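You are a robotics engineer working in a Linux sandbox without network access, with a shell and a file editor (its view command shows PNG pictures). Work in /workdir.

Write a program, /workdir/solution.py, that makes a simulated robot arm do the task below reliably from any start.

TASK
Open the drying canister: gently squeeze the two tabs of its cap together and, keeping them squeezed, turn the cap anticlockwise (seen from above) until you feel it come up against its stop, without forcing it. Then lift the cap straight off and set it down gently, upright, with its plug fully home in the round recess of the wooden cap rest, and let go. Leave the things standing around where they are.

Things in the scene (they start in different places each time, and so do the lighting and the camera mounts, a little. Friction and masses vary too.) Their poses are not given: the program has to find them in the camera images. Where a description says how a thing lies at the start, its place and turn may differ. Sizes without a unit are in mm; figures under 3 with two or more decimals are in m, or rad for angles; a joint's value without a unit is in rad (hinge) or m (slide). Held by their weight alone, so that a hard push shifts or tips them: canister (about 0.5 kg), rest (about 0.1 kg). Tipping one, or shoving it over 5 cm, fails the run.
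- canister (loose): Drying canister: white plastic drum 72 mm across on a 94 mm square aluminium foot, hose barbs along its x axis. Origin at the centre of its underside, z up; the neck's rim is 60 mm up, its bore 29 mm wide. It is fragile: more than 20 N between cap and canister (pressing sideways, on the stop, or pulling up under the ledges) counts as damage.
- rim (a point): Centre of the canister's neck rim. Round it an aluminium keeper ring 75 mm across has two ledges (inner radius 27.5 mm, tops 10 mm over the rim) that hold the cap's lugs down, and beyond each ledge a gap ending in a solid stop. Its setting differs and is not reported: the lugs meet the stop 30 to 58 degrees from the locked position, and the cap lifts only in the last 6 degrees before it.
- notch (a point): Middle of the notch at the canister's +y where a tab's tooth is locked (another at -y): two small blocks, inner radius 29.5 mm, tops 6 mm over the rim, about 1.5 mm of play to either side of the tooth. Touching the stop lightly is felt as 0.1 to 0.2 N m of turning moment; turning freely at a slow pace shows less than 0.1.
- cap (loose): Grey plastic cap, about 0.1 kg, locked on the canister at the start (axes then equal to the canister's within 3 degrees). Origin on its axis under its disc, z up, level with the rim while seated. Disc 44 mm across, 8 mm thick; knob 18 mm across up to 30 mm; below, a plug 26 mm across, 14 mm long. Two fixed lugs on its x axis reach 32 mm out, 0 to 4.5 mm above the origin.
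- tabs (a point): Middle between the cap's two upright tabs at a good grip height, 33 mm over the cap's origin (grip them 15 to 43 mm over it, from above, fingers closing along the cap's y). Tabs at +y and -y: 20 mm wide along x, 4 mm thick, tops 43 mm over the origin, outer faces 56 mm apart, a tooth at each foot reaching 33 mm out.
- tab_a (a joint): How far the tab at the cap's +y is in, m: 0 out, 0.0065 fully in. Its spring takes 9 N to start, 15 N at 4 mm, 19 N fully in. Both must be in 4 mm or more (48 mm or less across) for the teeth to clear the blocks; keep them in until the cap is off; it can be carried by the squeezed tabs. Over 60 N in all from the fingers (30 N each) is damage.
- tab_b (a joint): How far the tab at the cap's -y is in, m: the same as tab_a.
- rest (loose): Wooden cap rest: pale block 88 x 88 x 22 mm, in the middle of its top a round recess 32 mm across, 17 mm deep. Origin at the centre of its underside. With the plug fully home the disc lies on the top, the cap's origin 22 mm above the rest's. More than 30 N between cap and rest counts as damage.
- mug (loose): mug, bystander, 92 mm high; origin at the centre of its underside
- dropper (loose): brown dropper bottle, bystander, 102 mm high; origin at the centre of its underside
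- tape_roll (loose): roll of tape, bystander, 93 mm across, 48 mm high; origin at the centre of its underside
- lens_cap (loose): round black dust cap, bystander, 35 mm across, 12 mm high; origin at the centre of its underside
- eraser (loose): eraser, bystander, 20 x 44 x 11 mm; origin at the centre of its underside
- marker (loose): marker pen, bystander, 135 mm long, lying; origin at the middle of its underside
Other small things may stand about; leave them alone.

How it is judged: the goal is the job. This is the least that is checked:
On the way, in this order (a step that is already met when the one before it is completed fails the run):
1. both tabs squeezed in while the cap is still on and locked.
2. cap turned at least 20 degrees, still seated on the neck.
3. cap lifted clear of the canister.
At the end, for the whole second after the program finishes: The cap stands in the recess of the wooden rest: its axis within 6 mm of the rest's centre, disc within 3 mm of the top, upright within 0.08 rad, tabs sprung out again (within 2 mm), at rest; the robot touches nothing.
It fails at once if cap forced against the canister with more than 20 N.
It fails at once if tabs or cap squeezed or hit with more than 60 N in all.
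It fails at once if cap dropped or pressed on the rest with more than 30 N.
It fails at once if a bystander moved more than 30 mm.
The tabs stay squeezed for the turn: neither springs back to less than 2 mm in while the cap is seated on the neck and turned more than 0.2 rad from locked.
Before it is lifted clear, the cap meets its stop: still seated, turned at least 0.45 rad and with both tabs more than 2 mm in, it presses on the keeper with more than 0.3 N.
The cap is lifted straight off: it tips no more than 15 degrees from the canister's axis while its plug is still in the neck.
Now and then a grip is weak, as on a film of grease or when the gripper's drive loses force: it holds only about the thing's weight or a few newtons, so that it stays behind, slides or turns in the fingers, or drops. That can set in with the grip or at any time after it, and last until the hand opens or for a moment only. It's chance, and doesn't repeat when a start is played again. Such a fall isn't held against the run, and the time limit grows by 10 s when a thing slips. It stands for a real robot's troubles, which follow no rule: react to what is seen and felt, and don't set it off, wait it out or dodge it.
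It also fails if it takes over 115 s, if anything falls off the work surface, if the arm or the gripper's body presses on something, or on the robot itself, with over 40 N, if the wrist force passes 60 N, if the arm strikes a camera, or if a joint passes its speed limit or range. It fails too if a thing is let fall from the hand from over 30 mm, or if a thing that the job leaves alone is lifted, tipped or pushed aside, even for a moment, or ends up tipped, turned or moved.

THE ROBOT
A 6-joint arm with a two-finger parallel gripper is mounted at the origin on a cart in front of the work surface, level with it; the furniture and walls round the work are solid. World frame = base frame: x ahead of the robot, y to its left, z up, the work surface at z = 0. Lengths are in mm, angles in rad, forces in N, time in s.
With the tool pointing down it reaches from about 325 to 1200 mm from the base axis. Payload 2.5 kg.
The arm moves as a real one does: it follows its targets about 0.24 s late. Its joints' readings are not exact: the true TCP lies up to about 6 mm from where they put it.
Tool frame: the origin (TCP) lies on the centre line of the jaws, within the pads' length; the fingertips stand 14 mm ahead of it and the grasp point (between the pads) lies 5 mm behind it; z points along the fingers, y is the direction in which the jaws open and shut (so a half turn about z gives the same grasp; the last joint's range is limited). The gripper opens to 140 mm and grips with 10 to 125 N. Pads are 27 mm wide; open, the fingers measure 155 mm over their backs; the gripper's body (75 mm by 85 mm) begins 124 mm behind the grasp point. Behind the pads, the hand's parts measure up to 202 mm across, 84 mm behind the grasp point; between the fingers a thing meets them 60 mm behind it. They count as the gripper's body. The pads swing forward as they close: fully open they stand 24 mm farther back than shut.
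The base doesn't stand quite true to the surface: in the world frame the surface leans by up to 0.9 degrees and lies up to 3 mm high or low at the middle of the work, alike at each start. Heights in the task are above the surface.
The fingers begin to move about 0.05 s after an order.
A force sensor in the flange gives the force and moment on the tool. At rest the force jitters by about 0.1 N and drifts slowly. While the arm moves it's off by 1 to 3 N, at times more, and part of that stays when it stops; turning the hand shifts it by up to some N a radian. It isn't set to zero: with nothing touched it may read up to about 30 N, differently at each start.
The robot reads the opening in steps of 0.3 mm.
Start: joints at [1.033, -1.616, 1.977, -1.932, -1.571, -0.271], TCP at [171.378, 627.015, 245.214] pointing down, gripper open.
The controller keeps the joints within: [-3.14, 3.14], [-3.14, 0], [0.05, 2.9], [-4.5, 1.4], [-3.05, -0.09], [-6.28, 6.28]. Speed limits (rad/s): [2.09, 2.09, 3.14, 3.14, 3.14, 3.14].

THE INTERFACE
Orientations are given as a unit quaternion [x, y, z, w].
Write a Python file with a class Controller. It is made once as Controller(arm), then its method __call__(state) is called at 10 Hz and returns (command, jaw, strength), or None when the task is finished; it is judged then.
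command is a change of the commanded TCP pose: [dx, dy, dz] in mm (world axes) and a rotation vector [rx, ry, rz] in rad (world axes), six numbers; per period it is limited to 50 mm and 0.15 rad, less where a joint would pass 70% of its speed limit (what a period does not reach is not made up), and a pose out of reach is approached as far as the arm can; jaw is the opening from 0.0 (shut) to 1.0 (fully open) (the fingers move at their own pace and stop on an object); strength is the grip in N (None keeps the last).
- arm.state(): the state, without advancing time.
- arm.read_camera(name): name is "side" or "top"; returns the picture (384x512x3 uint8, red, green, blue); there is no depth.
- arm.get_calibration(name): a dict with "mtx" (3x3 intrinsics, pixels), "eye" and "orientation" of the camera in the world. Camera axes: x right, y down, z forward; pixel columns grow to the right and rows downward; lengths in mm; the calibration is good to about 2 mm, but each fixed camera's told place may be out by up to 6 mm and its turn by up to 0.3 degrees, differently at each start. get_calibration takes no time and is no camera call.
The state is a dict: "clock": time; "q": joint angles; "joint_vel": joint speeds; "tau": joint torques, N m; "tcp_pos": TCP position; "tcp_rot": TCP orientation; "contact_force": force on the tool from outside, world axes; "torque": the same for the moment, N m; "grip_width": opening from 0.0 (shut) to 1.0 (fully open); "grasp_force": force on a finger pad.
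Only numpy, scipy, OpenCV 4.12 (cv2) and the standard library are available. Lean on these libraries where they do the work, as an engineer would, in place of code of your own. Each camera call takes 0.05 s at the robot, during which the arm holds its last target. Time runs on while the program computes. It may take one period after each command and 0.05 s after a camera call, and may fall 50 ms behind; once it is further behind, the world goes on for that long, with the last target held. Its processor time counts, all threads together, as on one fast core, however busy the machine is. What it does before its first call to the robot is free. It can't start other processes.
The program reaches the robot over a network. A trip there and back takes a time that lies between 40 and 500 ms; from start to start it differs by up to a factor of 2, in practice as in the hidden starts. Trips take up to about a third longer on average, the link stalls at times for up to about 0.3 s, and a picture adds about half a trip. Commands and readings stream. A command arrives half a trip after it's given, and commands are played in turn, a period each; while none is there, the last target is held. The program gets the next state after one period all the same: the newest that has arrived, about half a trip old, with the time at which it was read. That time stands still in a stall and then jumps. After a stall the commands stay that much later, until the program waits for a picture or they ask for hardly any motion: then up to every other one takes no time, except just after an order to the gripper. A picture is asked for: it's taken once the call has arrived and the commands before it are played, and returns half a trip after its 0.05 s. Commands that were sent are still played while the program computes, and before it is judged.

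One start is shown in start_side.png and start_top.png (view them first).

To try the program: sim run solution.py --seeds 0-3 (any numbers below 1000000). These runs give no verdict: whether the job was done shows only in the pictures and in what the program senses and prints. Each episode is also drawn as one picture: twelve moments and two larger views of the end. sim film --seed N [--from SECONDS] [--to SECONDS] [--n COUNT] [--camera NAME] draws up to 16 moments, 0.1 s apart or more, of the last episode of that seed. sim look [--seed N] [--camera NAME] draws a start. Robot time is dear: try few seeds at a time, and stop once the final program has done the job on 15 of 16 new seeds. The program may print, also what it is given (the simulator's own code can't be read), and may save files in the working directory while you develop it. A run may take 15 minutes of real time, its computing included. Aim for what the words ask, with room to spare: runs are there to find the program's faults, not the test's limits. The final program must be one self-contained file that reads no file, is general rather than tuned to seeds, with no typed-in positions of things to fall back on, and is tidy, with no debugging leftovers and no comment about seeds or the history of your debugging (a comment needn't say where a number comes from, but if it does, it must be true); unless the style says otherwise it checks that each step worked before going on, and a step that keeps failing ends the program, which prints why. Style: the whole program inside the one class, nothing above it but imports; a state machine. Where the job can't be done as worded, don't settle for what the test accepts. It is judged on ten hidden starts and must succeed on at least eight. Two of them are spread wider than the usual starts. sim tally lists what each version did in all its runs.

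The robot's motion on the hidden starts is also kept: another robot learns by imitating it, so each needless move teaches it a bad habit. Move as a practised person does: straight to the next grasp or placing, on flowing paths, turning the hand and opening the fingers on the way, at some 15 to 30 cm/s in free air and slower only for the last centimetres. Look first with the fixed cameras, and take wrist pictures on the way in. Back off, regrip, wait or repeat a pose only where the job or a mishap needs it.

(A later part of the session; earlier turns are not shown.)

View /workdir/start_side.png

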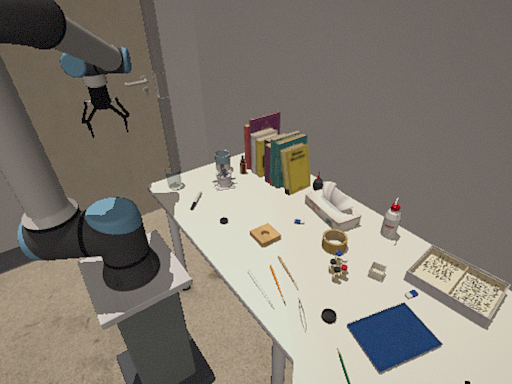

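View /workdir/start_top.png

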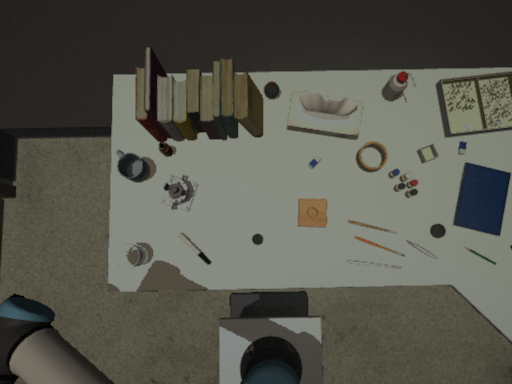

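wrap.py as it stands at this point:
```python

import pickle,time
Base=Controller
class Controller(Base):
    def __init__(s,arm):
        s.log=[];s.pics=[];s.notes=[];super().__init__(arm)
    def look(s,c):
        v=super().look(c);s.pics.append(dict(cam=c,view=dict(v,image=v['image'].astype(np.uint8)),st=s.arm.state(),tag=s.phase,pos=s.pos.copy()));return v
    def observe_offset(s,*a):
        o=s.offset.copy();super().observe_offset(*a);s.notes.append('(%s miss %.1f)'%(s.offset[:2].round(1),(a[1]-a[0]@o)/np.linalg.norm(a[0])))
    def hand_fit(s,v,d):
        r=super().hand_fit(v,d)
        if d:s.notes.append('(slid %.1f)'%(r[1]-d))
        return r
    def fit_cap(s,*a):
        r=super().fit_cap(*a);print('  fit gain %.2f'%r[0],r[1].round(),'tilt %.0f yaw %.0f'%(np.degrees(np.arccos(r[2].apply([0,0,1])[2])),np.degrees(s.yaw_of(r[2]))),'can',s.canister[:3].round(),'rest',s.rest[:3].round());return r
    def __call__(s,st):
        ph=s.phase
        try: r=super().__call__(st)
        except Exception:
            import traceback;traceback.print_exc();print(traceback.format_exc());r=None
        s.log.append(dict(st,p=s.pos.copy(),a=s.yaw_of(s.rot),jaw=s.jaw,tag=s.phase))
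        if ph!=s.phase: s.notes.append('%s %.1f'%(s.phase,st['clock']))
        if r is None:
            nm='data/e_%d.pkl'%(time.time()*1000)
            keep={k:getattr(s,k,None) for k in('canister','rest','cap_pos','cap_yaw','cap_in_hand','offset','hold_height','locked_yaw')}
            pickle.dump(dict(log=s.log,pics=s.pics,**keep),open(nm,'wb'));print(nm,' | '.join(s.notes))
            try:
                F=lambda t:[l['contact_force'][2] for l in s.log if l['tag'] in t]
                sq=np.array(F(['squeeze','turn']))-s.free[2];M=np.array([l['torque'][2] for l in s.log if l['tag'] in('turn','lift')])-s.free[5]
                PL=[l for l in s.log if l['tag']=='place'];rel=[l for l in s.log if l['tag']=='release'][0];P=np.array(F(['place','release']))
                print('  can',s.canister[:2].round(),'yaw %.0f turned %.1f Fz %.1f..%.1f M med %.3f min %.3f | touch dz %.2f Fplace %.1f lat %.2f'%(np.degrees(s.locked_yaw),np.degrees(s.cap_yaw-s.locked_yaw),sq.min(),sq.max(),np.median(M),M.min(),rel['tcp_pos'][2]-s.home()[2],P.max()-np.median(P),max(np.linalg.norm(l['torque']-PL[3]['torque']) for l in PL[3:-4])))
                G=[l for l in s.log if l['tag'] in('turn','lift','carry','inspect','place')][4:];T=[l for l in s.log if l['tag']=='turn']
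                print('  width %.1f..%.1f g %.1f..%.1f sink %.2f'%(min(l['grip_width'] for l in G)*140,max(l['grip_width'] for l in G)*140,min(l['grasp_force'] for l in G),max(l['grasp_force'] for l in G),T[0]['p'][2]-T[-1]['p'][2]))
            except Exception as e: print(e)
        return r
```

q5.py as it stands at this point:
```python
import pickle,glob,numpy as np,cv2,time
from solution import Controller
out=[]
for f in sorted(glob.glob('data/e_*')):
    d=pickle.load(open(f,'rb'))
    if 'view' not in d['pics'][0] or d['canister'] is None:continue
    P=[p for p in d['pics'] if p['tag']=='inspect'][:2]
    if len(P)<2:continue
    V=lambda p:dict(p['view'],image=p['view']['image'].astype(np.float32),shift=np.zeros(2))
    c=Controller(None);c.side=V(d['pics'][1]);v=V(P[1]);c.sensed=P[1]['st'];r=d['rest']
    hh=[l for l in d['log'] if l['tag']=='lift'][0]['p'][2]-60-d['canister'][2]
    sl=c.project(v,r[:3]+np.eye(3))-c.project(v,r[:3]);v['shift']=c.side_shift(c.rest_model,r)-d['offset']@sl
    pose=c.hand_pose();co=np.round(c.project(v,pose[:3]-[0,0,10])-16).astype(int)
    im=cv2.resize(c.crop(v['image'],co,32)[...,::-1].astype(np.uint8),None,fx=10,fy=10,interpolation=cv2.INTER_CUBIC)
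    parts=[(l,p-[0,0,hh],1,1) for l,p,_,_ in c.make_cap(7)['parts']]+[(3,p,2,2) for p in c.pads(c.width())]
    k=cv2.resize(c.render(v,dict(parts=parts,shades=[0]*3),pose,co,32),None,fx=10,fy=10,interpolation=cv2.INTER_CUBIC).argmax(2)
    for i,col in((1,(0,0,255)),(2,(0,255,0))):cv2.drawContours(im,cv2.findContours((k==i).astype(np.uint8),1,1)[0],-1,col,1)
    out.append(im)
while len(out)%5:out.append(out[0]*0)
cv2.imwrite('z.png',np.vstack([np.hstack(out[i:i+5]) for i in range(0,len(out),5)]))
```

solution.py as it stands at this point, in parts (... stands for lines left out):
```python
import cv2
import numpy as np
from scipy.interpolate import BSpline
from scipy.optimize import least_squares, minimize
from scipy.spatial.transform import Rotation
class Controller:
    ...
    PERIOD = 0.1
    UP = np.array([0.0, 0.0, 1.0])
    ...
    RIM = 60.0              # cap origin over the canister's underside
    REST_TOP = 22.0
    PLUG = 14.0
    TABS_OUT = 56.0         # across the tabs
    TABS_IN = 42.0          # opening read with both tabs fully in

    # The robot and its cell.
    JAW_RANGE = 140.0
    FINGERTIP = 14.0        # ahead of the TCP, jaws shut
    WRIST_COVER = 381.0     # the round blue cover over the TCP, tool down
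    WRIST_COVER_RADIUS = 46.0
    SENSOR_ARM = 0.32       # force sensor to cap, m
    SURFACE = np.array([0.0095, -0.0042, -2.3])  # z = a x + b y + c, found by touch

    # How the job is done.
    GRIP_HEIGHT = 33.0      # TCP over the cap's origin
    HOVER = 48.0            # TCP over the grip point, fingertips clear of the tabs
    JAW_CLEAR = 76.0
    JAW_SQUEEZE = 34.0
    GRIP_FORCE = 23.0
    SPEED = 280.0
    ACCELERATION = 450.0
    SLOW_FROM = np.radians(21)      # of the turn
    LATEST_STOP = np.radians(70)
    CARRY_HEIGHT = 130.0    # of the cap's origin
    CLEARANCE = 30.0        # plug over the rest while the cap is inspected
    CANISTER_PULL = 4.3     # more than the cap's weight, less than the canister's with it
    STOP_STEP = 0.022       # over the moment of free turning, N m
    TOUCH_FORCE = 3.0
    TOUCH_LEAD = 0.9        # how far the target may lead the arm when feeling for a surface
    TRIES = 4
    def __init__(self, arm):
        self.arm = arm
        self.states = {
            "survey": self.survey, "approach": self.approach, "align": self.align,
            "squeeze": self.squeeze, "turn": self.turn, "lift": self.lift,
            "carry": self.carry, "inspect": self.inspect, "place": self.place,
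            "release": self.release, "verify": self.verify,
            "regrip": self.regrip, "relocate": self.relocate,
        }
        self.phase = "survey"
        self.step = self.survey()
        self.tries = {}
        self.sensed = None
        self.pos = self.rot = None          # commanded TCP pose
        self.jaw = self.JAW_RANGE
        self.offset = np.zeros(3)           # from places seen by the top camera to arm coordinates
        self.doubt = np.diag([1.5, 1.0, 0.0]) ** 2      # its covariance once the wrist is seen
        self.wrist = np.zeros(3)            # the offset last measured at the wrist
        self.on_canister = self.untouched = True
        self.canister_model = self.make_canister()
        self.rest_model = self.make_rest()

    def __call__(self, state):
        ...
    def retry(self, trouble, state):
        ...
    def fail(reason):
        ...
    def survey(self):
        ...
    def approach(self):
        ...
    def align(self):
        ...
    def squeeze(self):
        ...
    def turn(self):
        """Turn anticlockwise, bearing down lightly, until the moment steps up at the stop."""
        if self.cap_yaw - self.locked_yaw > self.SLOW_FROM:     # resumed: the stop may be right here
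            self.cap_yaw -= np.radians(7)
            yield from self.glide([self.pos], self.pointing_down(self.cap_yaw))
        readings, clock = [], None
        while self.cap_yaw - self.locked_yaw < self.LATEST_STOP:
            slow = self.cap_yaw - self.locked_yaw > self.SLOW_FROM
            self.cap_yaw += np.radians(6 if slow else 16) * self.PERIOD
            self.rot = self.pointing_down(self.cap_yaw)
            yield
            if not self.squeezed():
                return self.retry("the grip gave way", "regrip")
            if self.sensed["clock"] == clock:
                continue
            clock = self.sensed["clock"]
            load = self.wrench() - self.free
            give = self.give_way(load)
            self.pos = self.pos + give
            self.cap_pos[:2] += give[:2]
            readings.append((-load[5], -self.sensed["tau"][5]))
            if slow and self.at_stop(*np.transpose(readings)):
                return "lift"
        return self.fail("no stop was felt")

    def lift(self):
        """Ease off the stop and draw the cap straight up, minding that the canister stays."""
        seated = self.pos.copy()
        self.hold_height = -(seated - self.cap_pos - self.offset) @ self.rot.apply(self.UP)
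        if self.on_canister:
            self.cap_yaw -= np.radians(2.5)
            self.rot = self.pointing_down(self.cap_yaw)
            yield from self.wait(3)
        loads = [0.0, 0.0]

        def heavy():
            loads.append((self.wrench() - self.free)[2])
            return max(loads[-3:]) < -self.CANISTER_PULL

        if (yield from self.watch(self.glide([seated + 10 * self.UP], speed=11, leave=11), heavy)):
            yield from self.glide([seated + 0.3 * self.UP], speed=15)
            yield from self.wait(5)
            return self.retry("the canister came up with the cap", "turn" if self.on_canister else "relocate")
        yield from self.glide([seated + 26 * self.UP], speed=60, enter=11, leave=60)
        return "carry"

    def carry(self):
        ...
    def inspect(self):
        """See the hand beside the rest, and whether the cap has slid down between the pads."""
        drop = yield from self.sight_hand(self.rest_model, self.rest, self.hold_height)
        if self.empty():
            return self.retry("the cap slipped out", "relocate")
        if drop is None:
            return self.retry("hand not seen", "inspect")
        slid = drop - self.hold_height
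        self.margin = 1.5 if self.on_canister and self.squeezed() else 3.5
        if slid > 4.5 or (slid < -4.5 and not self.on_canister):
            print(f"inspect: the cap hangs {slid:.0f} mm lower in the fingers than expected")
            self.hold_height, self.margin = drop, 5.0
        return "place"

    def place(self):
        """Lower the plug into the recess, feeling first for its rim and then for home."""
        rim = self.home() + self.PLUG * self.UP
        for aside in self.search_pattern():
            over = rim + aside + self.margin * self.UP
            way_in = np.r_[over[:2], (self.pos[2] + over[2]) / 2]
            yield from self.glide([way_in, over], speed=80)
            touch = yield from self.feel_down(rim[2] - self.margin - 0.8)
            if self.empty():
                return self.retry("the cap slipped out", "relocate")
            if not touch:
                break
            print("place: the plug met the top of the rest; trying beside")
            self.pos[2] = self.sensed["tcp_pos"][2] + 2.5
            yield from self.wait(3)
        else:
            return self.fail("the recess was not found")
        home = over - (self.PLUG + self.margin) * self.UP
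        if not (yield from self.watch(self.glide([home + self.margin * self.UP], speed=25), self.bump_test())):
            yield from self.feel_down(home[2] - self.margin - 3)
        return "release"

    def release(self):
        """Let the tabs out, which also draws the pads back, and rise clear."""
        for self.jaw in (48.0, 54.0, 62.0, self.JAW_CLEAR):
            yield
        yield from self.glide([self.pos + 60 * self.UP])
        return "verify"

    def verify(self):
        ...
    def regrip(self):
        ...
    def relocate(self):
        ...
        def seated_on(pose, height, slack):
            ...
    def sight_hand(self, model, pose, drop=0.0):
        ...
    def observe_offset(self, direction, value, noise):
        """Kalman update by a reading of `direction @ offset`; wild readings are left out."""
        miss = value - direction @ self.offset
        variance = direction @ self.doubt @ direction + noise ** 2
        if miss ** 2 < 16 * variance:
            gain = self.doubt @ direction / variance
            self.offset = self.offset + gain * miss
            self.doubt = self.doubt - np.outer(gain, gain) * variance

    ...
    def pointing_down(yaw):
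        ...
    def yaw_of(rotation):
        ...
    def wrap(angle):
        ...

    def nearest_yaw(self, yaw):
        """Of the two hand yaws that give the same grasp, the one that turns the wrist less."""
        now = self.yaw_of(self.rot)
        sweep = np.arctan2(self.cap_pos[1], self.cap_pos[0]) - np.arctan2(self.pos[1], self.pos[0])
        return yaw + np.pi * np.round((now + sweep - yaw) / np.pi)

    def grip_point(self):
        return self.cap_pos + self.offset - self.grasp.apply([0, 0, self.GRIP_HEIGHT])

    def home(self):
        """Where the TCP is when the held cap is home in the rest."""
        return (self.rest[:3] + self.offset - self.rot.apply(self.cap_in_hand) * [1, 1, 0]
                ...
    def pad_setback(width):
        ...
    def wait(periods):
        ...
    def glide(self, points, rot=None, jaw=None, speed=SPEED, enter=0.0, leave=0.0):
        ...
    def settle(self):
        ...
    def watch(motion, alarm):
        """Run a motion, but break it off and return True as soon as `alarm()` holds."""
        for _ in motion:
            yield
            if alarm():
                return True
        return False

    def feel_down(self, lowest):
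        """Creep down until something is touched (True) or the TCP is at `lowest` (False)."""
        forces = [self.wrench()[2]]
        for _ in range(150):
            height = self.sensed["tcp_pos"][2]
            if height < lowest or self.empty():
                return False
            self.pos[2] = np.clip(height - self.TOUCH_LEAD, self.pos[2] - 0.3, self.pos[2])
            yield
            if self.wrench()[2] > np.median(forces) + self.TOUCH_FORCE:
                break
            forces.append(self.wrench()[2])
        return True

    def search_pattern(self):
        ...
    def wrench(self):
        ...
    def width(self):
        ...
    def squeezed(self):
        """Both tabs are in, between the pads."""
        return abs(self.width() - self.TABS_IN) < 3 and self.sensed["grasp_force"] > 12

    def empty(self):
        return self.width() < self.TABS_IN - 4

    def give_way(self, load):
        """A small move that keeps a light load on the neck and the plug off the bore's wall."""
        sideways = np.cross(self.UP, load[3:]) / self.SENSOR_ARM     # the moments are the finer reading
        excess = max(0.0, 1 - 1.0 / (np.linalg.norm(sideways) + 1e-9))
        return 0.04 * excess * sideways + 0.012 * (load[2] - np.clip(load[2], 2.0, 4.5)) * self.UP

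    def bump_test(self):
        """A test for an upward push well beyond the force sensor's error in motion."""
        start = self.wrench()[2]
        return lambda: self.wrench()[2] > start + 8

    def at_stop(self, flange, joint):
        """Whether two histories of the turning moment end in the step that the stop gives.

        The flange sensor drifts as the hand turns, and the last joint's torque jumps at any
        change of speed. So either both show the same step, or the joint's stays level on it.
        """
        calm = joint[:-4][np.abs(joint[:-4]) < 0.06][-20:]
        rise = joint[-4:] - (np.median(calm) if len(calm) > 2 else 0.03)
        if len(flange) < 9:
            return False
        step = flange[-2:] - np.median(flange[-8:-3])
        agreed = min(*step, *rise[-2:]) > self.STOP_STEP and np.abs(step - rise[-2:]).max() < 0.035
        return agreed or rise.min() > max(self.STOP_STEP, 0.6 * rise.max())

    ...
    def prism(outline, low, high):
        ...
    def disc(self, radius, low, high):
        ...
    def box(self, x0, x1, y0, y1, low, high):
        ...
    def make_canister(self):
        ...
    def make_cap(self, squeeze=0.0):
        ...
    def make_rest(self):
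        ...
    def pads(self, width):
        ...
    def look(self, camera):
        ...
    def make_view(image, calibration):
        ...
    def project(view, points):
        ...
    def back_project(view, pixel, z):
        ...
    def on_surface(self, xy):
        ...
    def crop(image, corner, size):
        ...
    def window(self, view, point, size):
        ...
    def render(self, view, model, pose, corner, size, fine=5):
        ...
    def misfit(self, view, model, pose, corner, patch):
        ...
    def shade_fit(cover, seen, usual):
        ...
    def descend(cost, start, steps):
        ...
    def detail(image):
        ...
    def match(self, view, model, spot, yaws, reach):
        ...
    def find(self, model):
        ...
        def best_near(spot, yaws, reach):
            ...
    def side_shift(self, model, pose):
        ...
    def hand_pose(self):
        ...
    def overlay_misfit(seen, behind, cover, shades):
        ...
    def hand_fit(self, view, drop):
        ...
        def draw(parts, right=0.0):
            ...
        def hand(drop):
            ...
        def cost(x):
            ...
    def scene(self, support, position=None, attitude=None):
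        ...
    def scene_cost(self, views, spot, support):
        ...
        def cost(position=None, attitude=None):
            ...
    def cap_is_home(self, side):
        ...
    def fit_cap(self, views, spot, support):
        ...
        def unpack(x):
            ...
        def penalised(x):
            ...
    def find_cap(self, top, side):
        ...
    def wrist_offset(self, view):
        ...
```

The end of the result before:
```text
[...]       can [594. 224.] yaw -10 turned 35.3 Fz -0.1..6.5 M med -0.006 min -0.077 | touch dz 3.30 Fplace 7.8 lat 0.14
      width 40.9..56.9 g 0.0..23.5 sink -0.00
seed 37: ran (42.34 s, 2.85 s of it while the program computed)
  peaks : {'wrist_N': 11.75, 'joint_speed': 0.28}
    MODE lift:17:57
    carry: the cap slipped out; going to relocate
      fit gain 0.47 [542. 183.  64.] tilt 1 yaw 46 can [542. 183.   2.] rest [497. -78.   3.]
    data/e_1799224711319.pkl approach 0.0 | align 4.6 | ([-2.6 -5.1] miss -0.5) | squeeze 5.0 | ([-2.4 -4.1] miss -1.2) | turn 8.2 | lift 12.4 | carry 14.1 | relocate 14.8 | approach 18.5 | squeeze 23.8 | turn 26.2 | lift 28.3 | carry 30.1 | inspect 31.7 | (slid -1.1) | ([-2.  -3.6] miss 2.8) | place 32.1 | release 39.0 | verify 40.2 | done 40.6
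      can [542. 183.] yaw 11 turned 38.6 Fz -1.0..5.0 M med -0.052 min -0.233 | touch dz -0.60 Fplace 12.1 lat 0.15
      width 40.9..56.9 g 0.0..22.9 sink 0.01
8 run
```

```bash
cd /workdir; cat > pl2.py <<'E'
import sys,pickle,numpy as np
from scipy.spatial.transform import Rotation as R
d=pickle.load(open(sys.argv[1],'rb'));L=d['log'];b=[l for l in L if l['tag']=='squeeze' and l['jaw']>60.5][-1] if len(sys.argv)>4 else [l for l in L if l['tag']=='squeeze'][10]
for l in L:
    if float(sys.argv[2])<=l['clock']<=float(sys.argv[3]):
        m=R.from_quat(l['tcp_rot']).as_matrix();a=np.degrees(np.arctan2(m[1,0],m[0,0])-d['locked_yaw'])
        print('%-5s %5.2f a %5.1f w %.1f p %.2f %.2f %.2f Fz %5.1f M %5.2f %5.2f %6.3f tau %6.3f'%(l['tag'][:5],l['clock'],a,l['grip_width']*140,*l['tcp_pos'],(l['contact_force']-b['contact_force'])[2],*(l['torque']-b['torque'])*[1,1,-1],-l['tau'][5]))
E
python3 pl2.py data/e_1799224649873.pkl 14 21.6; echo; python3 pl2.py data/e_1799224619358.pkl 9.6 14.8; echo;python3 pl2.py data/e_1799224664551.pkl 6.5 8.1
python3 - <<'E'
import pickle,numpy as np,cv2
from solution import Controller
d=pickle.load(open('data/e_1799224664551.pkl','rb'));c=Controller(None);P=d['pics'];o=[]
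for i,pt,h in((0,d['canister'][:3]+[0,0,50],24),(1,d['canister'][:3]+[0,0,50],24),(2,P[2]['st']['tcp_pos']+[0,0,381],40),(3,P[3]['st']['tcp_pos'],24),(0,d['rest'][:3],24),(1,d['rest'][:3],24),(4,P[4]['st']['tcp_pos']+[0,0,381],40),(5,P[5]['st']['tcp_pos']-[0,0,20],24)):
    u=c.project(dict(P[i]['view'],shift=0),pt).astype(int);o.append(cv2.resize(c.crop(P[i]['view']['image'],u-h,2*h)[...,::-1],(400,400),interpolation=cv2.INTER_CUBIC))
cv2.imwrite('z.png',np.vstack([np.hstack(o[:4]),np.hstack(o[4:])]))
for i in(2,4): c.sensed=P[i+1]['st'];print(c.wrist_offset(dict(P[i]['view'],image=P[i]['view']['image'].astype(np.float32))),P[i]['st']['tcp_pos'],P[i+1]['st']['tcp_pos'],P[i]['pos'])
E
```

View /workdir/z.png

```text
turn  14.03 a  44.4 w 40.9 p 456.57 34.87 96.98 Fz   4.6 M -0.29  0.68 -0.341 tau  0.019
turn  14.12 a  45.0 w 40.9 p 456.53 34.85 96.99 Fz   4.3 M -0.29  0.68 -0.351 tau  0.023
turn  14.22 a  45.6 w 40.9 p 456.47 34.84 96.99 Fz   4.4 M -0.29  0.70 -0.348 tau  0.019
turn  14.32 a  46.2 w 40.9 p 456.43 34.82 96.99 Fz   4.3 M -0.29  0.70 -0.375 tau  0.021
turn  14.43 a  46.8 w 40.9 p 456.38 34.80 96.99 Fz   5.1 M -0.29  0.71 -0.357 tau  0.023
turn  14.53 a  47.4 w 40.9 p 456.34 34.78 97.00 Fz   5.0 M -0.29  0.74 -0.339 tau  0.019
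turn  14.62 a  48.0 w 40.9 p 456.30 34.76 97.01 Fz   5.4 M -0.30  0.75 -0.320 tau  0.024
turn  14.72 a  48.6 w 40.9 p 456.23 34.74 96.99 Fz   5.2 M -0.31  0.74 -0.338 tau  0.019
turn  14.82 a  49.2 w 40.9 p 456.20 34.72 97.02 Fz   4.6 M -0.32  0.72 -0.346 tau  0.018
turn  14.93 a  49.8 w 40.9 p 456.14 34.70 97.01 Fz   4.3 M -0.34  0.71 -0.365 tau  0.026
turn  15.03 a  50.4 w 40.9 p 456.08 34.68 97.01 Fz   4.2 M -0.35  0.70 -0.374 tau  0.024
turn  15.11 a  50.9 w 40.9 p 456.03 34.67 97.00 Fz   3.7 M -0.36  0.68 -0.377 tau  0.018
turn  15.22 a  51.6 w 40.9 p 455.97 34.64 97.02 Fz   3.5 M -0.35  0.70 -0.383 tau  0.019
turn  15.32 a  52.2 w 40.9 p 455.92 34.62 97.02 Fz   2.8 M -0.43  0.46 -0.370 tau  0.059
turn  15.42 a  52.8 w 40.9 p 455.92 34.59 97.05 Fz   2.5 M -0.37  0.33 -0.377 tau  0.065
turn  15.52 a  53.4 w 40.9 p 455.86 34.59 97.04 Fz   2.2 M -0.34  0.30 -0.385 tau  0.056
lift  15.62 a  54.0 w 40.9 p 455.81 34.54 97.04 Fz   3.1 M -0.33  0.34 -0.376 tau  0.061
lift  15.72 a  54.6 w 40.9 p 455.76 34.54 97.04 Fz   3.3 M -0.35  0.34 -0.354 tau  0.054
lift  15.82 a  55.2 w 40.9 p 455.75 34.50 97.05 Fz   3.3 M -0.35  0.35 -0.355 tau  0.057
lift  15.93 a  55.7 w 40.9 p 455.73 34.50 97.05 Fz   3.1 M -0.35  0.34 -0.356 tau -1.187
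lift  16.02 a  55.3 w 40.9 p 455.74 34.47 97.06 Fz   2.4 M -0.36  0.07 -0.422 tau -0.016
lift  16.12 a  54.8 w 40.9 p 455.75 34.47 97.06 Fz   2.6 M -0.30  0.09 -0.456 tau  0.212
lift  16.23 a  54.4 w 40.9 p 455.71 34.49 97.09 Fz   2.5 M -0.33  0.12 -0.445 tau  0.146
lift  16.32 a  54.3 w 40.9 p 455.51 34.53 97.23 Fz  -1.5 M -0.39  0.17 -0.429 tau  0.092
lift  16.43 a  54.2 w 40.9 p 455.37 34.55 97.73 Fz  -1.5 M -0.42  0.14 -0.406 tau  0.052
lift  16.52 a  54.1 w 40.9 p 455.36 34.57 98.46 Fz  -1.7 M -0.40  0.15 -0.439 tau  0.028
lift  16.60 a  54.1 w 40.9 p 455.32 34.57 99.17 Fz  -4.3 M -0.33  0.18 -0.435 tau  0.006
lift  16.73 a  54.1 w 40.9 p 455.06 34.69 100.14 Fz  -5.8 M -0.15  0.23 -0.423 tau  0.019
lift  16.82 a  54.1 w 40.9 p 455.04 34.71 101.11 Fz  -5.7 M -0.13  0.25 -0.407 tau  0.003
lift  16.92 a  54.1 w 40.9 p 455.03 34.72 102.02 Fz  -5.5 M -0.14  0.25 -0.403 tau  0.008
lift  17.02 a  54.1 w 40.9 p 455.04 34.71 103.12 Fz  -5.8 M -0.13  0.25 -0.418 tau  0.004
lift  17.12 a  54.1 w 40.9 p 455.03 34.71 104.13 Fz  -5.2 M -0.12  0.26 -0.437 tau  0.008
lift  17.22 a  54.1 w 40.9 p 455.05 34.71 104.98 Fz  -5.3 M -0.14  0.25 -0.432 tau  0.000
lift  17.32 a  54.1 w 40.9 p 455.07 34.70 105.25 Fz  -4.5 M -0.14  0.28 -0.438 tau  0.008
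lift  17.43 a  54.1 w 40.9 p 455.05 34.67 104.72 Fz  -4.3 M -0.30  0.42 -0.418 tau  0.006
lift  17.52 a  54.1 w 40.9 p 455.05 34.68 103.84 Fz  -4.7 M -0.29  0.42 -0.426 tau -0.000
lift  17.62 a  54.1 w 40.9 p 455.04 34.68 102.50 Fz  -4.5 M -0.26  0.45 -0.432 tau  0.008
lift  17.72 a  54.1 w 40.9 p 455.04 34.67 101.26 Fz  -3.5 M -0.27  0.46 -0.414 tau  0.006
lift  17.82 a  54.1 w 40.9 p 455.04 34.67 99.75 Fz  -4.4 M -0.29  0.42 -0.444 tau -0.001
lift  17.92 a  54.1 w 40.9 p 455.19 34.64 98.69 Fz  -1.0 M -0.24  0.43 -0.436 tau -0.002
lift  18.02 a  54.1 w 40.9 p 455.26 34.62 97.87 Fz  -0.9 M -0.23  0.44 -0.429 tau  0.005
turn  18.12 a  54.1 w 40.9 p 455.27 34.61 97.41 Fz  -1.5 M -0.24  0.43 -0.432 tau  0.007
turn  18.12 a  54.1 w 40.9 p 455.27 34.61 97.41 Fz  -1.5 M -0.24  0.43 -0.432 tau  0.007
turn  18.31 a  54.1 w 40.9 p 455.40 34.58 97.19 Fz   1.1 M -0.15  0.64 -0.428 tau  0.016
turn  18.43 a  54.1 w 40.9 p 455.44 34.55 97.18 Fz   1.9 M -0.15  0.68 -0.433 tau -0.201
turn  18.52 a  53.7 w 40.9 p 455.48 34.55 97.18 Fz   1.0 M -0.23  0.26 -0.450 tau -1.433
turn  18.62 a  52.0 w 40.9 p 455.53 34.53 97.19 Fz   0.9 M -0.25  0.23 -0.419 tau -0.714
turn  18.73 a  50.0 w 40.9 p 455.52 34.54 97.19 Fz   1.9 M -0.21  0.24 -0.399 tau  1.124
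turn  18.81 a  49.0 w 40.9 p 455.52 34.53 97.18 Fz   0.6 M -0.23  0.21 -0.406 tau  0.918
turn  18.93 a  48.6 w 40.9 p 455.50 34.54 97.18 Fz   1.1 M -0.20  0.21 -0.413 tau  0.477
turn  19.02 a  48.8 w 40.9 p 455.47 34.53 97.17 Fz   1.1 M -0.19  0.40 -0.409 tau  0.269
turn  19.12 a  49.1 w 40.9 p 455.44 34.51 97.15 Fz   1.5 M -0.23  0.63 -0.386 tau  0.136
turn  19.21 a  49.5 w 40.9 p 455.42 34.52 97.14 Fz   1.9 M -0.29  0.68 -0.388 tau  0.081
turn  19.32 a  50.2 w 40.9 p 455.42 34.50 97.15 Fz   2.2 M -0.29  0.71 -0.417 tau  0.039
turn  19.42 a  50.7 w 40.9 p 455.43 34.50 97.14 Fz   2.6 M -0.32  0.71 -0.400 tau  0.026
turn  19.52 a  51.3 w 40.9 p 455.44 34.49 97.15 Fz   2.8 M -0.33  0.73 -0.381 tau  0.017
turn  19.62 a  51.9 w 40.9 p 455.40 34.49 97.14 Fz   2.4 M -0.33  0.72 -0.393 tau  0.022
turn  19.72 a  52.5 w 40.9 p 455.38 34.46 97.14 Fz   2.2 M -0.34  0.69 -0.400 tau  0.009
turn  19.82 a  53.1 w 40.9 p 455.35 34.45 97.15 Fz   2.2 M -0.34  0.70 -0.414 tau  0.020
turn  19.93 a  53.7 w 40.9 p 455.31 34.43 97.16 Fz   2.8 M -0.33  0.70 -0.422 tau  0.018
turn  20.02 a  54.3 w 40.9 p 455.25 34.43 97.14 Fz   2.6 M -0.34  0.68 -0.424 tau  0.015
turn  20.12 a  54.9 w 40.9 p 455.21 34.39 97.15 Fz   2.8 M -0.34  0.71 -0.419 tau  0.017
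turn  20.23 a  55.5 w 40.9 p 455.14 34.36 97.14 Fz   3.1 M -0.34  0.72 -0.414 tau  0.014
turn  20.32 a  56.1 w 40.9 p 455.11 34.34 97.15 Fz   2.9 M -0.36  0.71 -0.403 tau  0.015
turn  20.43 a  56.7 w 40.9 p 455.07 34.32 97.16 Fz   2.3 M -0.36  0.72 -0.414 tau  0.009
turn  20.52 a  57.3 w 40.9 p 455.03 34.29 97.16 Fz   2.2 M -0.42  0.45 -0.402 tau  0.046
turn  20.62 a  57.9 w 40.9 p 455.01 34.27 97.17 Fz   1.5 M -0.38  0.29 -0.403 tau  0.046
turn  20.71 a  58.4 w 40.9 p 454.99 34.25 97.18 Fz   1.8 M -0.36  0.31 -0.403 tau  0.045
lift  20.82 a  59.1 w 40.9 p 454.92 34.22 97.18 Fz   1.6 M -0.36  0.30 -0.404 tau  0.045
lift  20.93 a  59.7 w 40.9 p 454.87 34.20 97.18 Fz   0.9 M -0.37  0.29 -0.392 tau  0.046
lift  21.02 a  60.3 w 40.9 p 454.84 34.18 97.18 Fz   1.4 M -0.38  0.29 -0.393 tau  0.040
lift  21.11 a  60.8 w 40.9 p 454.82 34.16 97.18 Fz   1.9 M -0.38  0.30 -0.422 tau  0.042
lift  21.23 a  61.1 w 40.9 p 454.79 34.14 97.17 Fz   1.6 M -0.35  0.22 -0.448 tau -1.098
lift  21.32 a  60.6 w 40.9 p 454.81 34.13 97.19 Fz   1.7 M -0.31  0.21 -0.485 tau  0.112
lift  21.40 a  60.2 w 40.9 p 454.79 34.14 97.19 Fz   1.8 M -0.27  0.21 -0.519 tau  0.209
lift  21.52 a  59.9 w 40.9 p 454.72 34.15 97.24 Fz  -0.1 M -0.34  0.32 -0.494 tau  0.137

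turn   9.68 a  19.2 w 41.3 p 593.44 196.55 97.52 Fz   3.3 M -0.24  0.35  0.034 tau  0.020
turn   9.78 a  20.7 w 41.3 p 593.44 196.55 97.53 Fz   2.6 M -0.24  0.35  0.026 tau -0.390
turn   9.88 a  21.8 w 41.3 p 593.44 196.55 97.54 Fz   3.9 M -0.26  0.36  0.032 tau -0.262
turn   9.97 a  22.7 w 41.3 p 593.43 196.55 97.53 Fz   3.7 M -0.26  0.36  0.027 tau -0.135
regri 10.07 a  23.5 w 56.2 p 593.18 196.59 97.28 Fz  -0.1 M  0.03 -0.03  0.002 tau -0.086
regri 10.18 a  24.1 w 56.9 p 593.22 196.55 97.29 Fz  -0.3 M  0.01 -0.04  0.005 tau -0.042
regri 10.28 a  24.8 w 56.9 p 593.21 196.54 97.29 Fz  -0.6 M  0.01 -0.04  0.008 tau -0.025
regri 10.38 a  25.4 w 56.9 p 593.20 196.54 97.30 Fz  -0.6 M  0.02 -0.04 -0.005 tau -0.012
regri 10.47 a  25.6 w 74.4 p 593.19 196.53 97.30 Fz  -0.5 M  0.01 -0.05 -0.007 tau -1.563
regri 10.57 a  24.9 w 76.0 p 593.18 196.53 97.30 Fz  -0.4 M  0.01 -0.04  0.003 tau  0.212
squee 10.67 a  24.3 w 76.0 p 593.18 196.52 97.30 Fz  -0.5 M  0.02 -0.05  0.000 tau  0.310
squee 10.78 a  23.8 w 76.0 p 593.20 196.53 97.31 Fz  -0.4 M  0.01 -0.04 -0.004 tau  0.201
squee 10.88 a  23.6 w 76.0 p 593.17 196.52 97.30 Fz  -0.2 M  0.01 -0.04  0.007 tau  0.102
squee 10.97 a  23.5 w 76.0 p 593.19 196.52 97.32 Fz  -0.8 M  0.01 -0.04  0.007 tau  0.054
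squee 11.07 a  23.5 w 72.1 p 593.20 196.62 97.23 Fz  -0.3 M  0.01 -0.04  0.001 tau  0.008
squee 11.18 a  23.5 w 67.9 p 593.37 196.84 96.80 Fz  -0.2 M  0.01 -0.04  0.000 tau  0.009
squee 11.28 a  23.5 w 66.6 p 593.50 197.04 96.31 Fz  -0.5 M  0.01 -0.04 -0.001 tau  0.012
squee 11.38 a  23.5 w 65.3 p 593.56 197.18 95.89 Fz  -0.7 M  0.01 -0.04  0.007 tau  0.010
squee 11.47 a  23.5 w 63.7 p 593.62 197.25 95.69 Fz  -0.4 M  0.02 -0.04  0.004 tau  0.005
squee 11.57 a  23.5 w 62.4 p 593.64 197.29 95.59 Fz  -0.8 M  0.01 -0.03 -0.001 tau  0.007
squee 11.68 a  23.5 w 61.1 p 593.66 197.31 95.54 Fz  -0.7 M  0.01 -0.04  0.008 tau  0.003
squee 11.77 a  23.5 w 59.5 p 593.70 197.28 95.54 Fz   0.0 M -0.21 -0.03  0.000 tau -0.005
squee 11.88 a  23.5 w 57.5 p 593.66 197.32 95.53 Fz  -0.4 M  0.00 -0.04  0.012 tau  0.000
squee 11.97 a  23.5 w 56.2 p 593.73 197.34 95.72 Fz   1.0 M  0.00  0.23 -0.010 tau -0.014
squee 12.07 a  23.5 w 54.6 p 593.77 197.34 95.96 Fz   1.8 M -0.01  0.41 -0.025 tau -0.028
squee 12.18 a  23.5 w 53.0 p 593.78 197.34 96.18 Fz   1.8 M -0.02  0.42 -0.015 tau -0.019
squee 12.26 a  23.5 w 51.3 p 593.80 197.33 96.38 Fz   2.8 M -0.03  0.53  0.002 tau -0.009
squee 12.38 a  23.5 w 49.7 p 593.80 197.33 96.60 Fz   1.2 M -0.02  0.15  0.012 tau  0.000
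squee 12.47 a  23.5 w 48.1 p 593.79 197.33 96.79 Fz   1.1 M -0.00  0.16  0.013 tau  0.012
squee 12.57 a  23.5 w 46.1 p 593.77 197.34 96.98 Fz   0.1 M  0.01  0.02  0.018 tau  0.007
turn  12.68 a  23.5 w 44.5 p 593.78 197.34 97.16 Fz   0.1 M  0.02  0.01  0.023 tau  0.018
turn  12.78 a  23.5 w 42.9 p 593.80 197.34 97.32 Fz   1.2 M  0.02  0.11  0.019 tau  0.017
turn  12.88 a  23.5 w 41.3 p 593.83 197.36 97.47 Fz   4.4 M  0.05  0.50  0.001 tau  0.001
turn  12.97 a  23.5 w 41.3 p 593.83 197.36 97.48 Fz   3.6 M  0.06  0.37 -0.001 tau -0.006
turn  13.07 a  23.1 w 41.3 p 593.84 197.35 97.51 Fz   2.4 M  0.06  0.10 -0.027 tau -1.442
turn  13.17 a  21.7 w 41.3 p 593.86 197.35 97.50 Fz   2.5 M  0.06 -0.01 -0.024 tau -1.060
turn  13.28 a  19.6 w 41.3 p 593.87 197.35 97.51 Fz   1.8 M  0.07 -0.03 -0.008 tau  1.507
turn  13.38 a  18.9 w 41.3 p 593.88 197.34 97.53 Fz   2.4 M  0.07 -0.04 -0.010 tau  1.155
turn  13.47 a  19.2 w 41.3 p 593.88 197.33 97.51 Fz   2.5 M  0.03 -0.03  0.032 tau  0.761
turn  13.58 a  20.2 w 41.3 p 593.88 197.34 97.53 Fz   2.2 M -0.01 -0.03  0.032 tau -0.059
turn  13.66 a  20.8 w 41.3 p 593.87 197.33 97.52 Fz   1.6 M -0.02 -0.03  0.021 tau -0.099
turn  13.78 a  21.8 w 41.3 p 593.88 197.33 97.52 Fz   1.2 M -0.02 -0.04  0.018 tau -0.055
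turn  13.88 a  22.4 w 41.3 p 593.88 197.32 97.52 Fz   1.5 M -0.03 -0.04  0.026 tau -0.023
turn  13.97 a  23.0 w 41.3 p 593.88 197.32 97.52 Fz   1.9 M -0.03 -0.03  0.028 tau  0.005
turn  14.07 a  23.6 w 41.3 p 593.87 197.33 97.52 Fz   1.7 M -0.04 -0.04  0.038 tau  0.002
turn  14.18 a  24.2 w 41.3 p 593.87 197.33 97.51 Fz   2.3 M -0.05 -0.04  0.034 tau  0.020
lift  14.28 a  24.9 w 41.3 p 593.87 197.32 97.52 Fz   2.1 M -0.06 -0.04  0.020 tau  0.015
lift  14.38 a  25.5 w 41.3 p 593.88 197.33 97.53 Fz   2.5 M -0.05 -0.03  0.025 tau  0.023
lift  14.47 a  26.1 w 41.3 p 593.88 197.33 97.52 Fz   2.4 M -0.06 -0.04  0.018 tau  0.027
lift  14.57 a  26.7 w 41.3 p 593.87 197.33 97.52 Fz   2.3 M -0.06 -0.03  0.018 tau  0.015
lift  14.68 a  26.9 w 41.3 p 593.86 197.32 97.52 Fz   2.6 M -0.05 -0.03  0.014 tau -1.221
lift  14.78 a  26.4 w 41.3 p 593.87 197.32 97.52 Fz   1.9 M -0.00 -0.03 -0.015 tau  0.114

squee  6.60 a  -0.0 w 66.0 p 571.65 206.93 99.67 Fz   0.0 M  0.00  0.00 -0.000 tau -0.019
squee  6.70 a  -0.0 w 65.3 p 571.74 206.79 97.32 Fz  -0.1 M -0.00  0.01 -0.003 tau -0.009
squee  6.79 a  -0.0 w 63.7 p 571.80 206.73 96.25 Fz  -0.3 M  0.01  0.06 -0.000 tau -0.002
squee  6.90 a   0.0 w 62.4 p 571.83 206.75 95.66 Fz   0.8 M  0.27  0.21 -0.006 tau -0.000
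squee  7.00 a   0.0 w 61.1 p 571.84 206.80 95.44 Fz   2.1 M  0.53  0.42 -0.007 tau -0.005
squee  7.09 a   0.0 w 59.5 p 571.85 206.79 95.34 Fz   1.8 M  0.46  0.32 -0.009 tau  0.008
squee  7.19 a   0.0 w 57.5 p 571.87 206.79 95.31 Fz   2.1 M  0.48  0.34 -0.001 tau  0.001
squee  7.29 a   0.0 w 55.9 p 571.92 206.78 95.45 Fz   2.3 M  0.37  0.41 -0.012 tau -0.000
squee  7.40 a   0.0 w 54.6 p 572.05 206.71 95.74 Fz   3.0 M  0.11  0.19 -0.003 tau  0.008
squee  7.49 a   0.0 w 53.0 p 572.07 206.72 95.93 Fz   2.4 M  0.11  0.25 -0.005 tau -0.001
squee  7.60 a   0.0 w 51.3 p 572.06 206.71 96.15 Fz   1.2 M  0.15  0.15 -0.007 tau -0.001
squee  7.70 a   0.0 w 49.7 p 572.05 206.72 96.34 Fz   0.9 M  0.18  0.11 -0.009 tau -0.005
squee  7.78 a   0.0 w 47.8 p 572.06 206.73 96.54 Fz   2.1 M  0.17  0.15 -0.005 tau -0.008
squee  7.88 a   0.0 w 46.1 p 572.05 206.72 96.72 Fz   1.6 M  0.19  0.08 -0.002 tau  0.000
squee  7.99 a   0.0 w 44.5 p 572.03 206.71 96.90 Fz   0.6 M  0.22  0.05 -0.003 tau  0.006
turn   8.10 a   0.0 w 42.9 p 572.04 206.72 97.06 Fz   1.1 M  0.19  0.15  0.005 tau  0.007
[ 2.5572441  -5.73264709  0.        ] [567.61498839 213.08351576 143.51407233] [567.68467254 213.00716936 143.23738356] [567.70838615 212.98981822 143.19050793]
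[ 1.52188394e-01 -1.50957047e+00  5.68434189e-14] [ 568.27769366 -275.30078224  105.257906  ] [ 568.27750146 -275.41933534  105.03384492] [ 568.35210268 -275.50254628  105.07677778]
```

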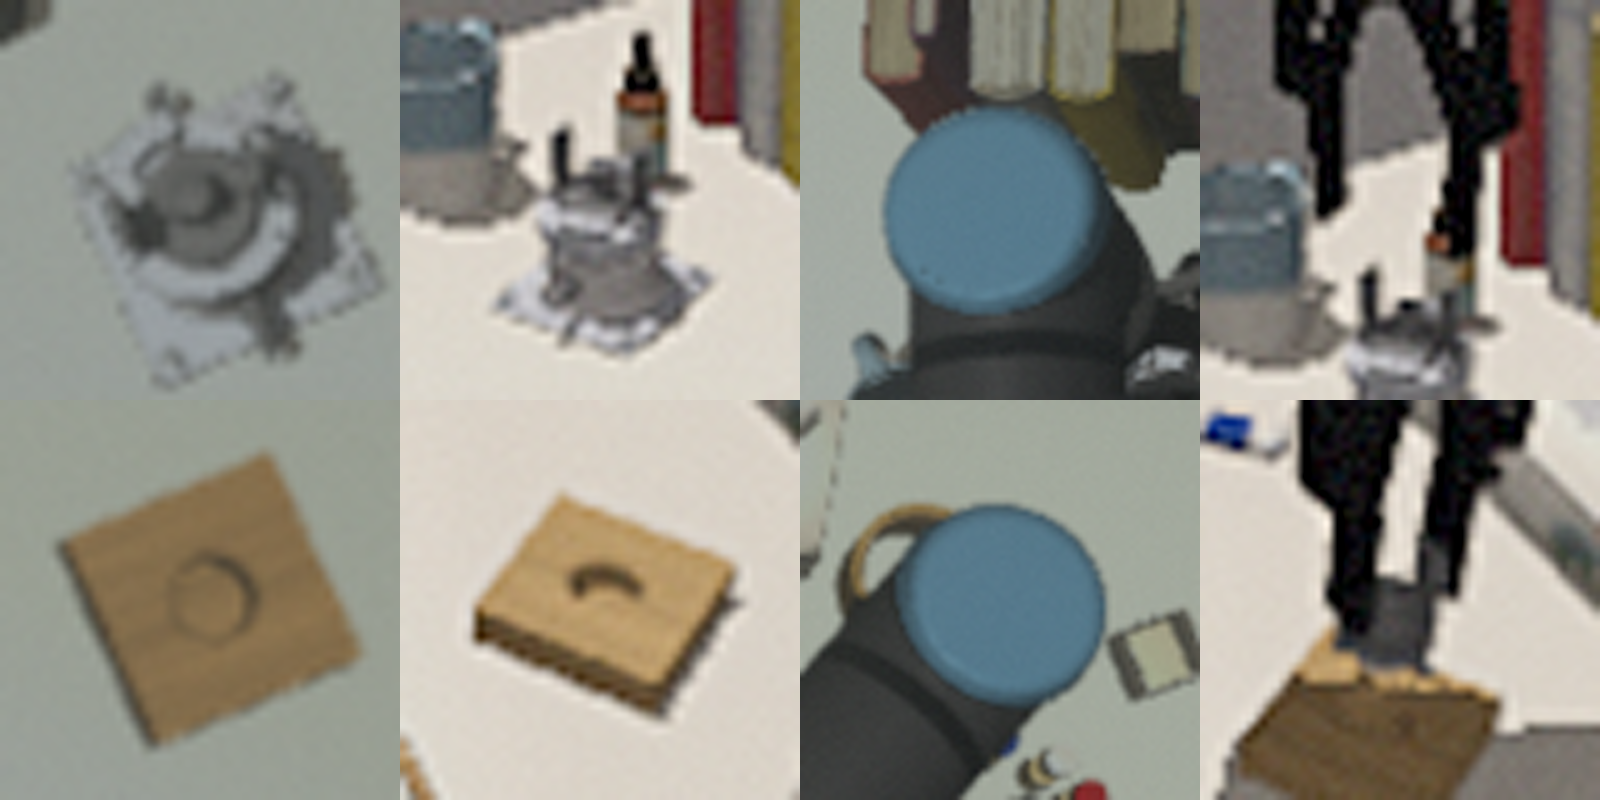

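```bash
cd /workdir; python3 - <<'E'
s=open('solution.py').read()
def rep(a,b):
    global s
    assert s.count(a)==1,(a,s.count(a)); s=s.replace(a,b)
a=s.index("    def give_way");b=s.index("    def bump_test");s=s[:a]+s[b:]
rep("    SENSOR_ARM = 0.32       # force sensor to cap, m\n","")
a=s.index("        if self.cap_yaw - self.locked_yaw > self.SLOW_FROM:     # resumed");b=s.index("    def lift(self)")
s=s[:a]+'''        slow = self.turned() > self.SLOW_FROM
        if self.turned() > self.EARLIEST_STOP:      # resumed after a mishap, perhaps right at the stop
            self.cap_yaw -= np.radians(8)
            yield from self.glide([self.pos], self.pointing_down(self.cap_yaw))
        readings, clock = [], None
        while self.turned() < self.LATEST_STOP:
            slow = slow or self.turned() > self.SLOW_FROM
            self.cap_yaw += np.radians(6 if slow else 16) * self.PERIOD
            self.rot = self.pointing_down(self.cap_yaw)
            yield
            if not self.squeezed():
                return self.retry("the grip gave way", "regrip")
            if self.sensed["clock"] == clock:
                continue
            clock = self.sensed["clock"]
            load = self.wrench() - self.free
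            self.pos[2] += 0.012 * (load[2] - np.clip(load[2], 2.0, 4.0))
            readings.append((-load[5], -self.sensed["tau"][5]))
            if self.turned() > self.EARLIEST_STOP and self.at_stop(*np.transpose(readings)):
                return "lift"
        print("turn: no clear stop was felt within its range; trying whether the cap lifts")
        return "lift"

'''+s[b:]
rep("    LATEST_STOP = np.radians(70)\n","    EARLIEST_STOP = np.radians(27)\n    LATEST_STOP = np.radians(68)\n")
rep("np.radians(2.5)","np.radians(1.3)")
rep("    def grip_point(self):","    def turned(self):\n        return self.cap_yaw - self.locked_yaw\n\n    def grip_point(self):")
rep('''        calm = joint[:-4][np.abs(joint[:-4]) < 0.06][-20:]
        rise = joint[-4:] - (np.median(calm) if len(calm) > 2 else 0.03)
        if len(flange) < 9:
            return False
''','''        if len(flange) < 9:
            return False
        calm = [moment for moment in joint[:-4] if 0.005 < moment < 0.048][-30:]
        rise = joint[-4:] - (max(np.median(calm), 0.018) if len(calm) > 3 else 0.03)
''')
rep('''        rim = self.home() + self.PLUG * self.UP
        for aside in self.search_pattern():
            over = rim + aside + self.margin * self.UP
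            way_in = np.r_[over[:2], (self.pos[2] + over[2]) / 2]
            yield from self.glide([way_in, over], speed=80)
            touch = yield from self.feel_down(rim[2] - self.margin - 0.8)
            if self.empty():
                return self.retry("the cap slipped out", "relocate")
            if not touch:
                break
''','''        if not (yield from self.watch(self.lower_plug(), self.grip_test())):
            return self.outcome
''') if 0 else None
a=s.index("    def place(self)");b=s.index("    def release(self)")
s=s[:a]+'''    def find_recess(self):
        """Bring the plug down past the level of the rest's top, trying beside if it lands there."""
        rim, grip_changed = self.home() + self.PLUG * self.UP, self.grip_test()
        for aside in self.search_pattern():
            over = rim + aside + self.margin * self.UP
            way_in = np.r_[over[:2], (self.pos[2] + over[2]) / 2]
            bumped = self.bump_test()
            if (yield from self.watch(self.glide([way_in, over], speed=60), lambda: grip_changed() or bumped())):
                return self.retry("the cap moved in the fingers", "raise_cap")
            touch = yield from self.feel_down(rim[2] - self.margin - 0.8, grip_changed)
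            if grip_changed():
                return self.retry("the cap moved in the fingers", "raise_cap")
            if not touch:
                self.home_z = rim[2] - self.PLUG
                return "seat"
            if self.sensed["tcp_pos"][2] > over[2] + 1.5:
                return self.retry("the cap touched down too early", "raise_cap")
            print("find_recess: the plug met the top of the rest; trying beside")
            self.pos[2] = self.sensed["tcp_pos"][2] + 2.5
            yield from self.wait(6)
        return self.fail("the recess was not found")

    def seat(self):
        """Slide the plug in until the disc is felt to touch the rest."""
        grip_changed, bumped = self.grip_test(), self.bump_test()
        almost = np.r_[self.pos[:2], self.home_z + self.margin]
        if not (yield from self.watch(self.glide([almost], speed=25), lambda: grip_changed() or bumped())):
            yield from self.feel_down(self.home_z - self.margin - 3, grip_changed)
        self.pos[2] = max(self.pos[2], self.sensed["tcp_pos"][2] - self.TOUCH_LEAD)
        return "release"

    def raise_cap(self):
        """Take the cap back up to where it can be inspected."""
        self.pos[2] = self.sensed["tcp_pos"][2] + 2
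        yield
        yield from self.glide([self.home() + (self.PLUG + self.CLEARANCE) * self.UP], speed=80)
        return "inspect"

'''+s[b:]
rep('return "place"','return "find_recess"')
rep('"place": self.place,\n            ','"find_recess": self.find_recess,\n            "seat": self.seat, ')
rep('"regrip": self.regrip,','"regrip": self.regrip, "raise_cap": self.raise_cap,')
rep("def feel_down(self, lowest):","def feel_down(self, lowest, alarm):");rep("if height < lowest or self.empty():","if height < lowest or alarm():")
rep('''"""Creep down until something is touched (True) or the TCP is at `lowest` (False)."""''','''"""Creep down until something is touched (True), or to `lowest` or an alarm (False)."""''')
rep("    def bump_test(self):",'''    def grip_test(self):
        """A test for the jaws having given way, or closed on nothing, from now on."""
        start = self.width()
        return lambda: abs(self.width() - start) > 2.5

    def bump_test(self):''')
rep("if miss ** 2 < 16 * variance:","if miss ** 2 < 11 * variance:")
open('solution.py','w').write(s)
w=open('wrap.py').read()
w=w.replace("l['tag']=='place'","l['tag'] in('find_recess','seat')").replace("['place','release']","['find_recess','seat','release']").replace("'inspect','place')","'inspect','find_recess','seat')")
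open('wrap.py','w').write(w)
E
sed -i "s/sorted(glob.glob('data\/e_\*'))/sorted(glob.glob('data\/e_*'))[-15:]/; s/for p in c.pads/for p in c.pads/; s/if l\['tag'\]=='lift'\]\[0\]/if l['tag']=='lift'][0]/" q5.py; python3 q5.py
```

View /workdir/z.png

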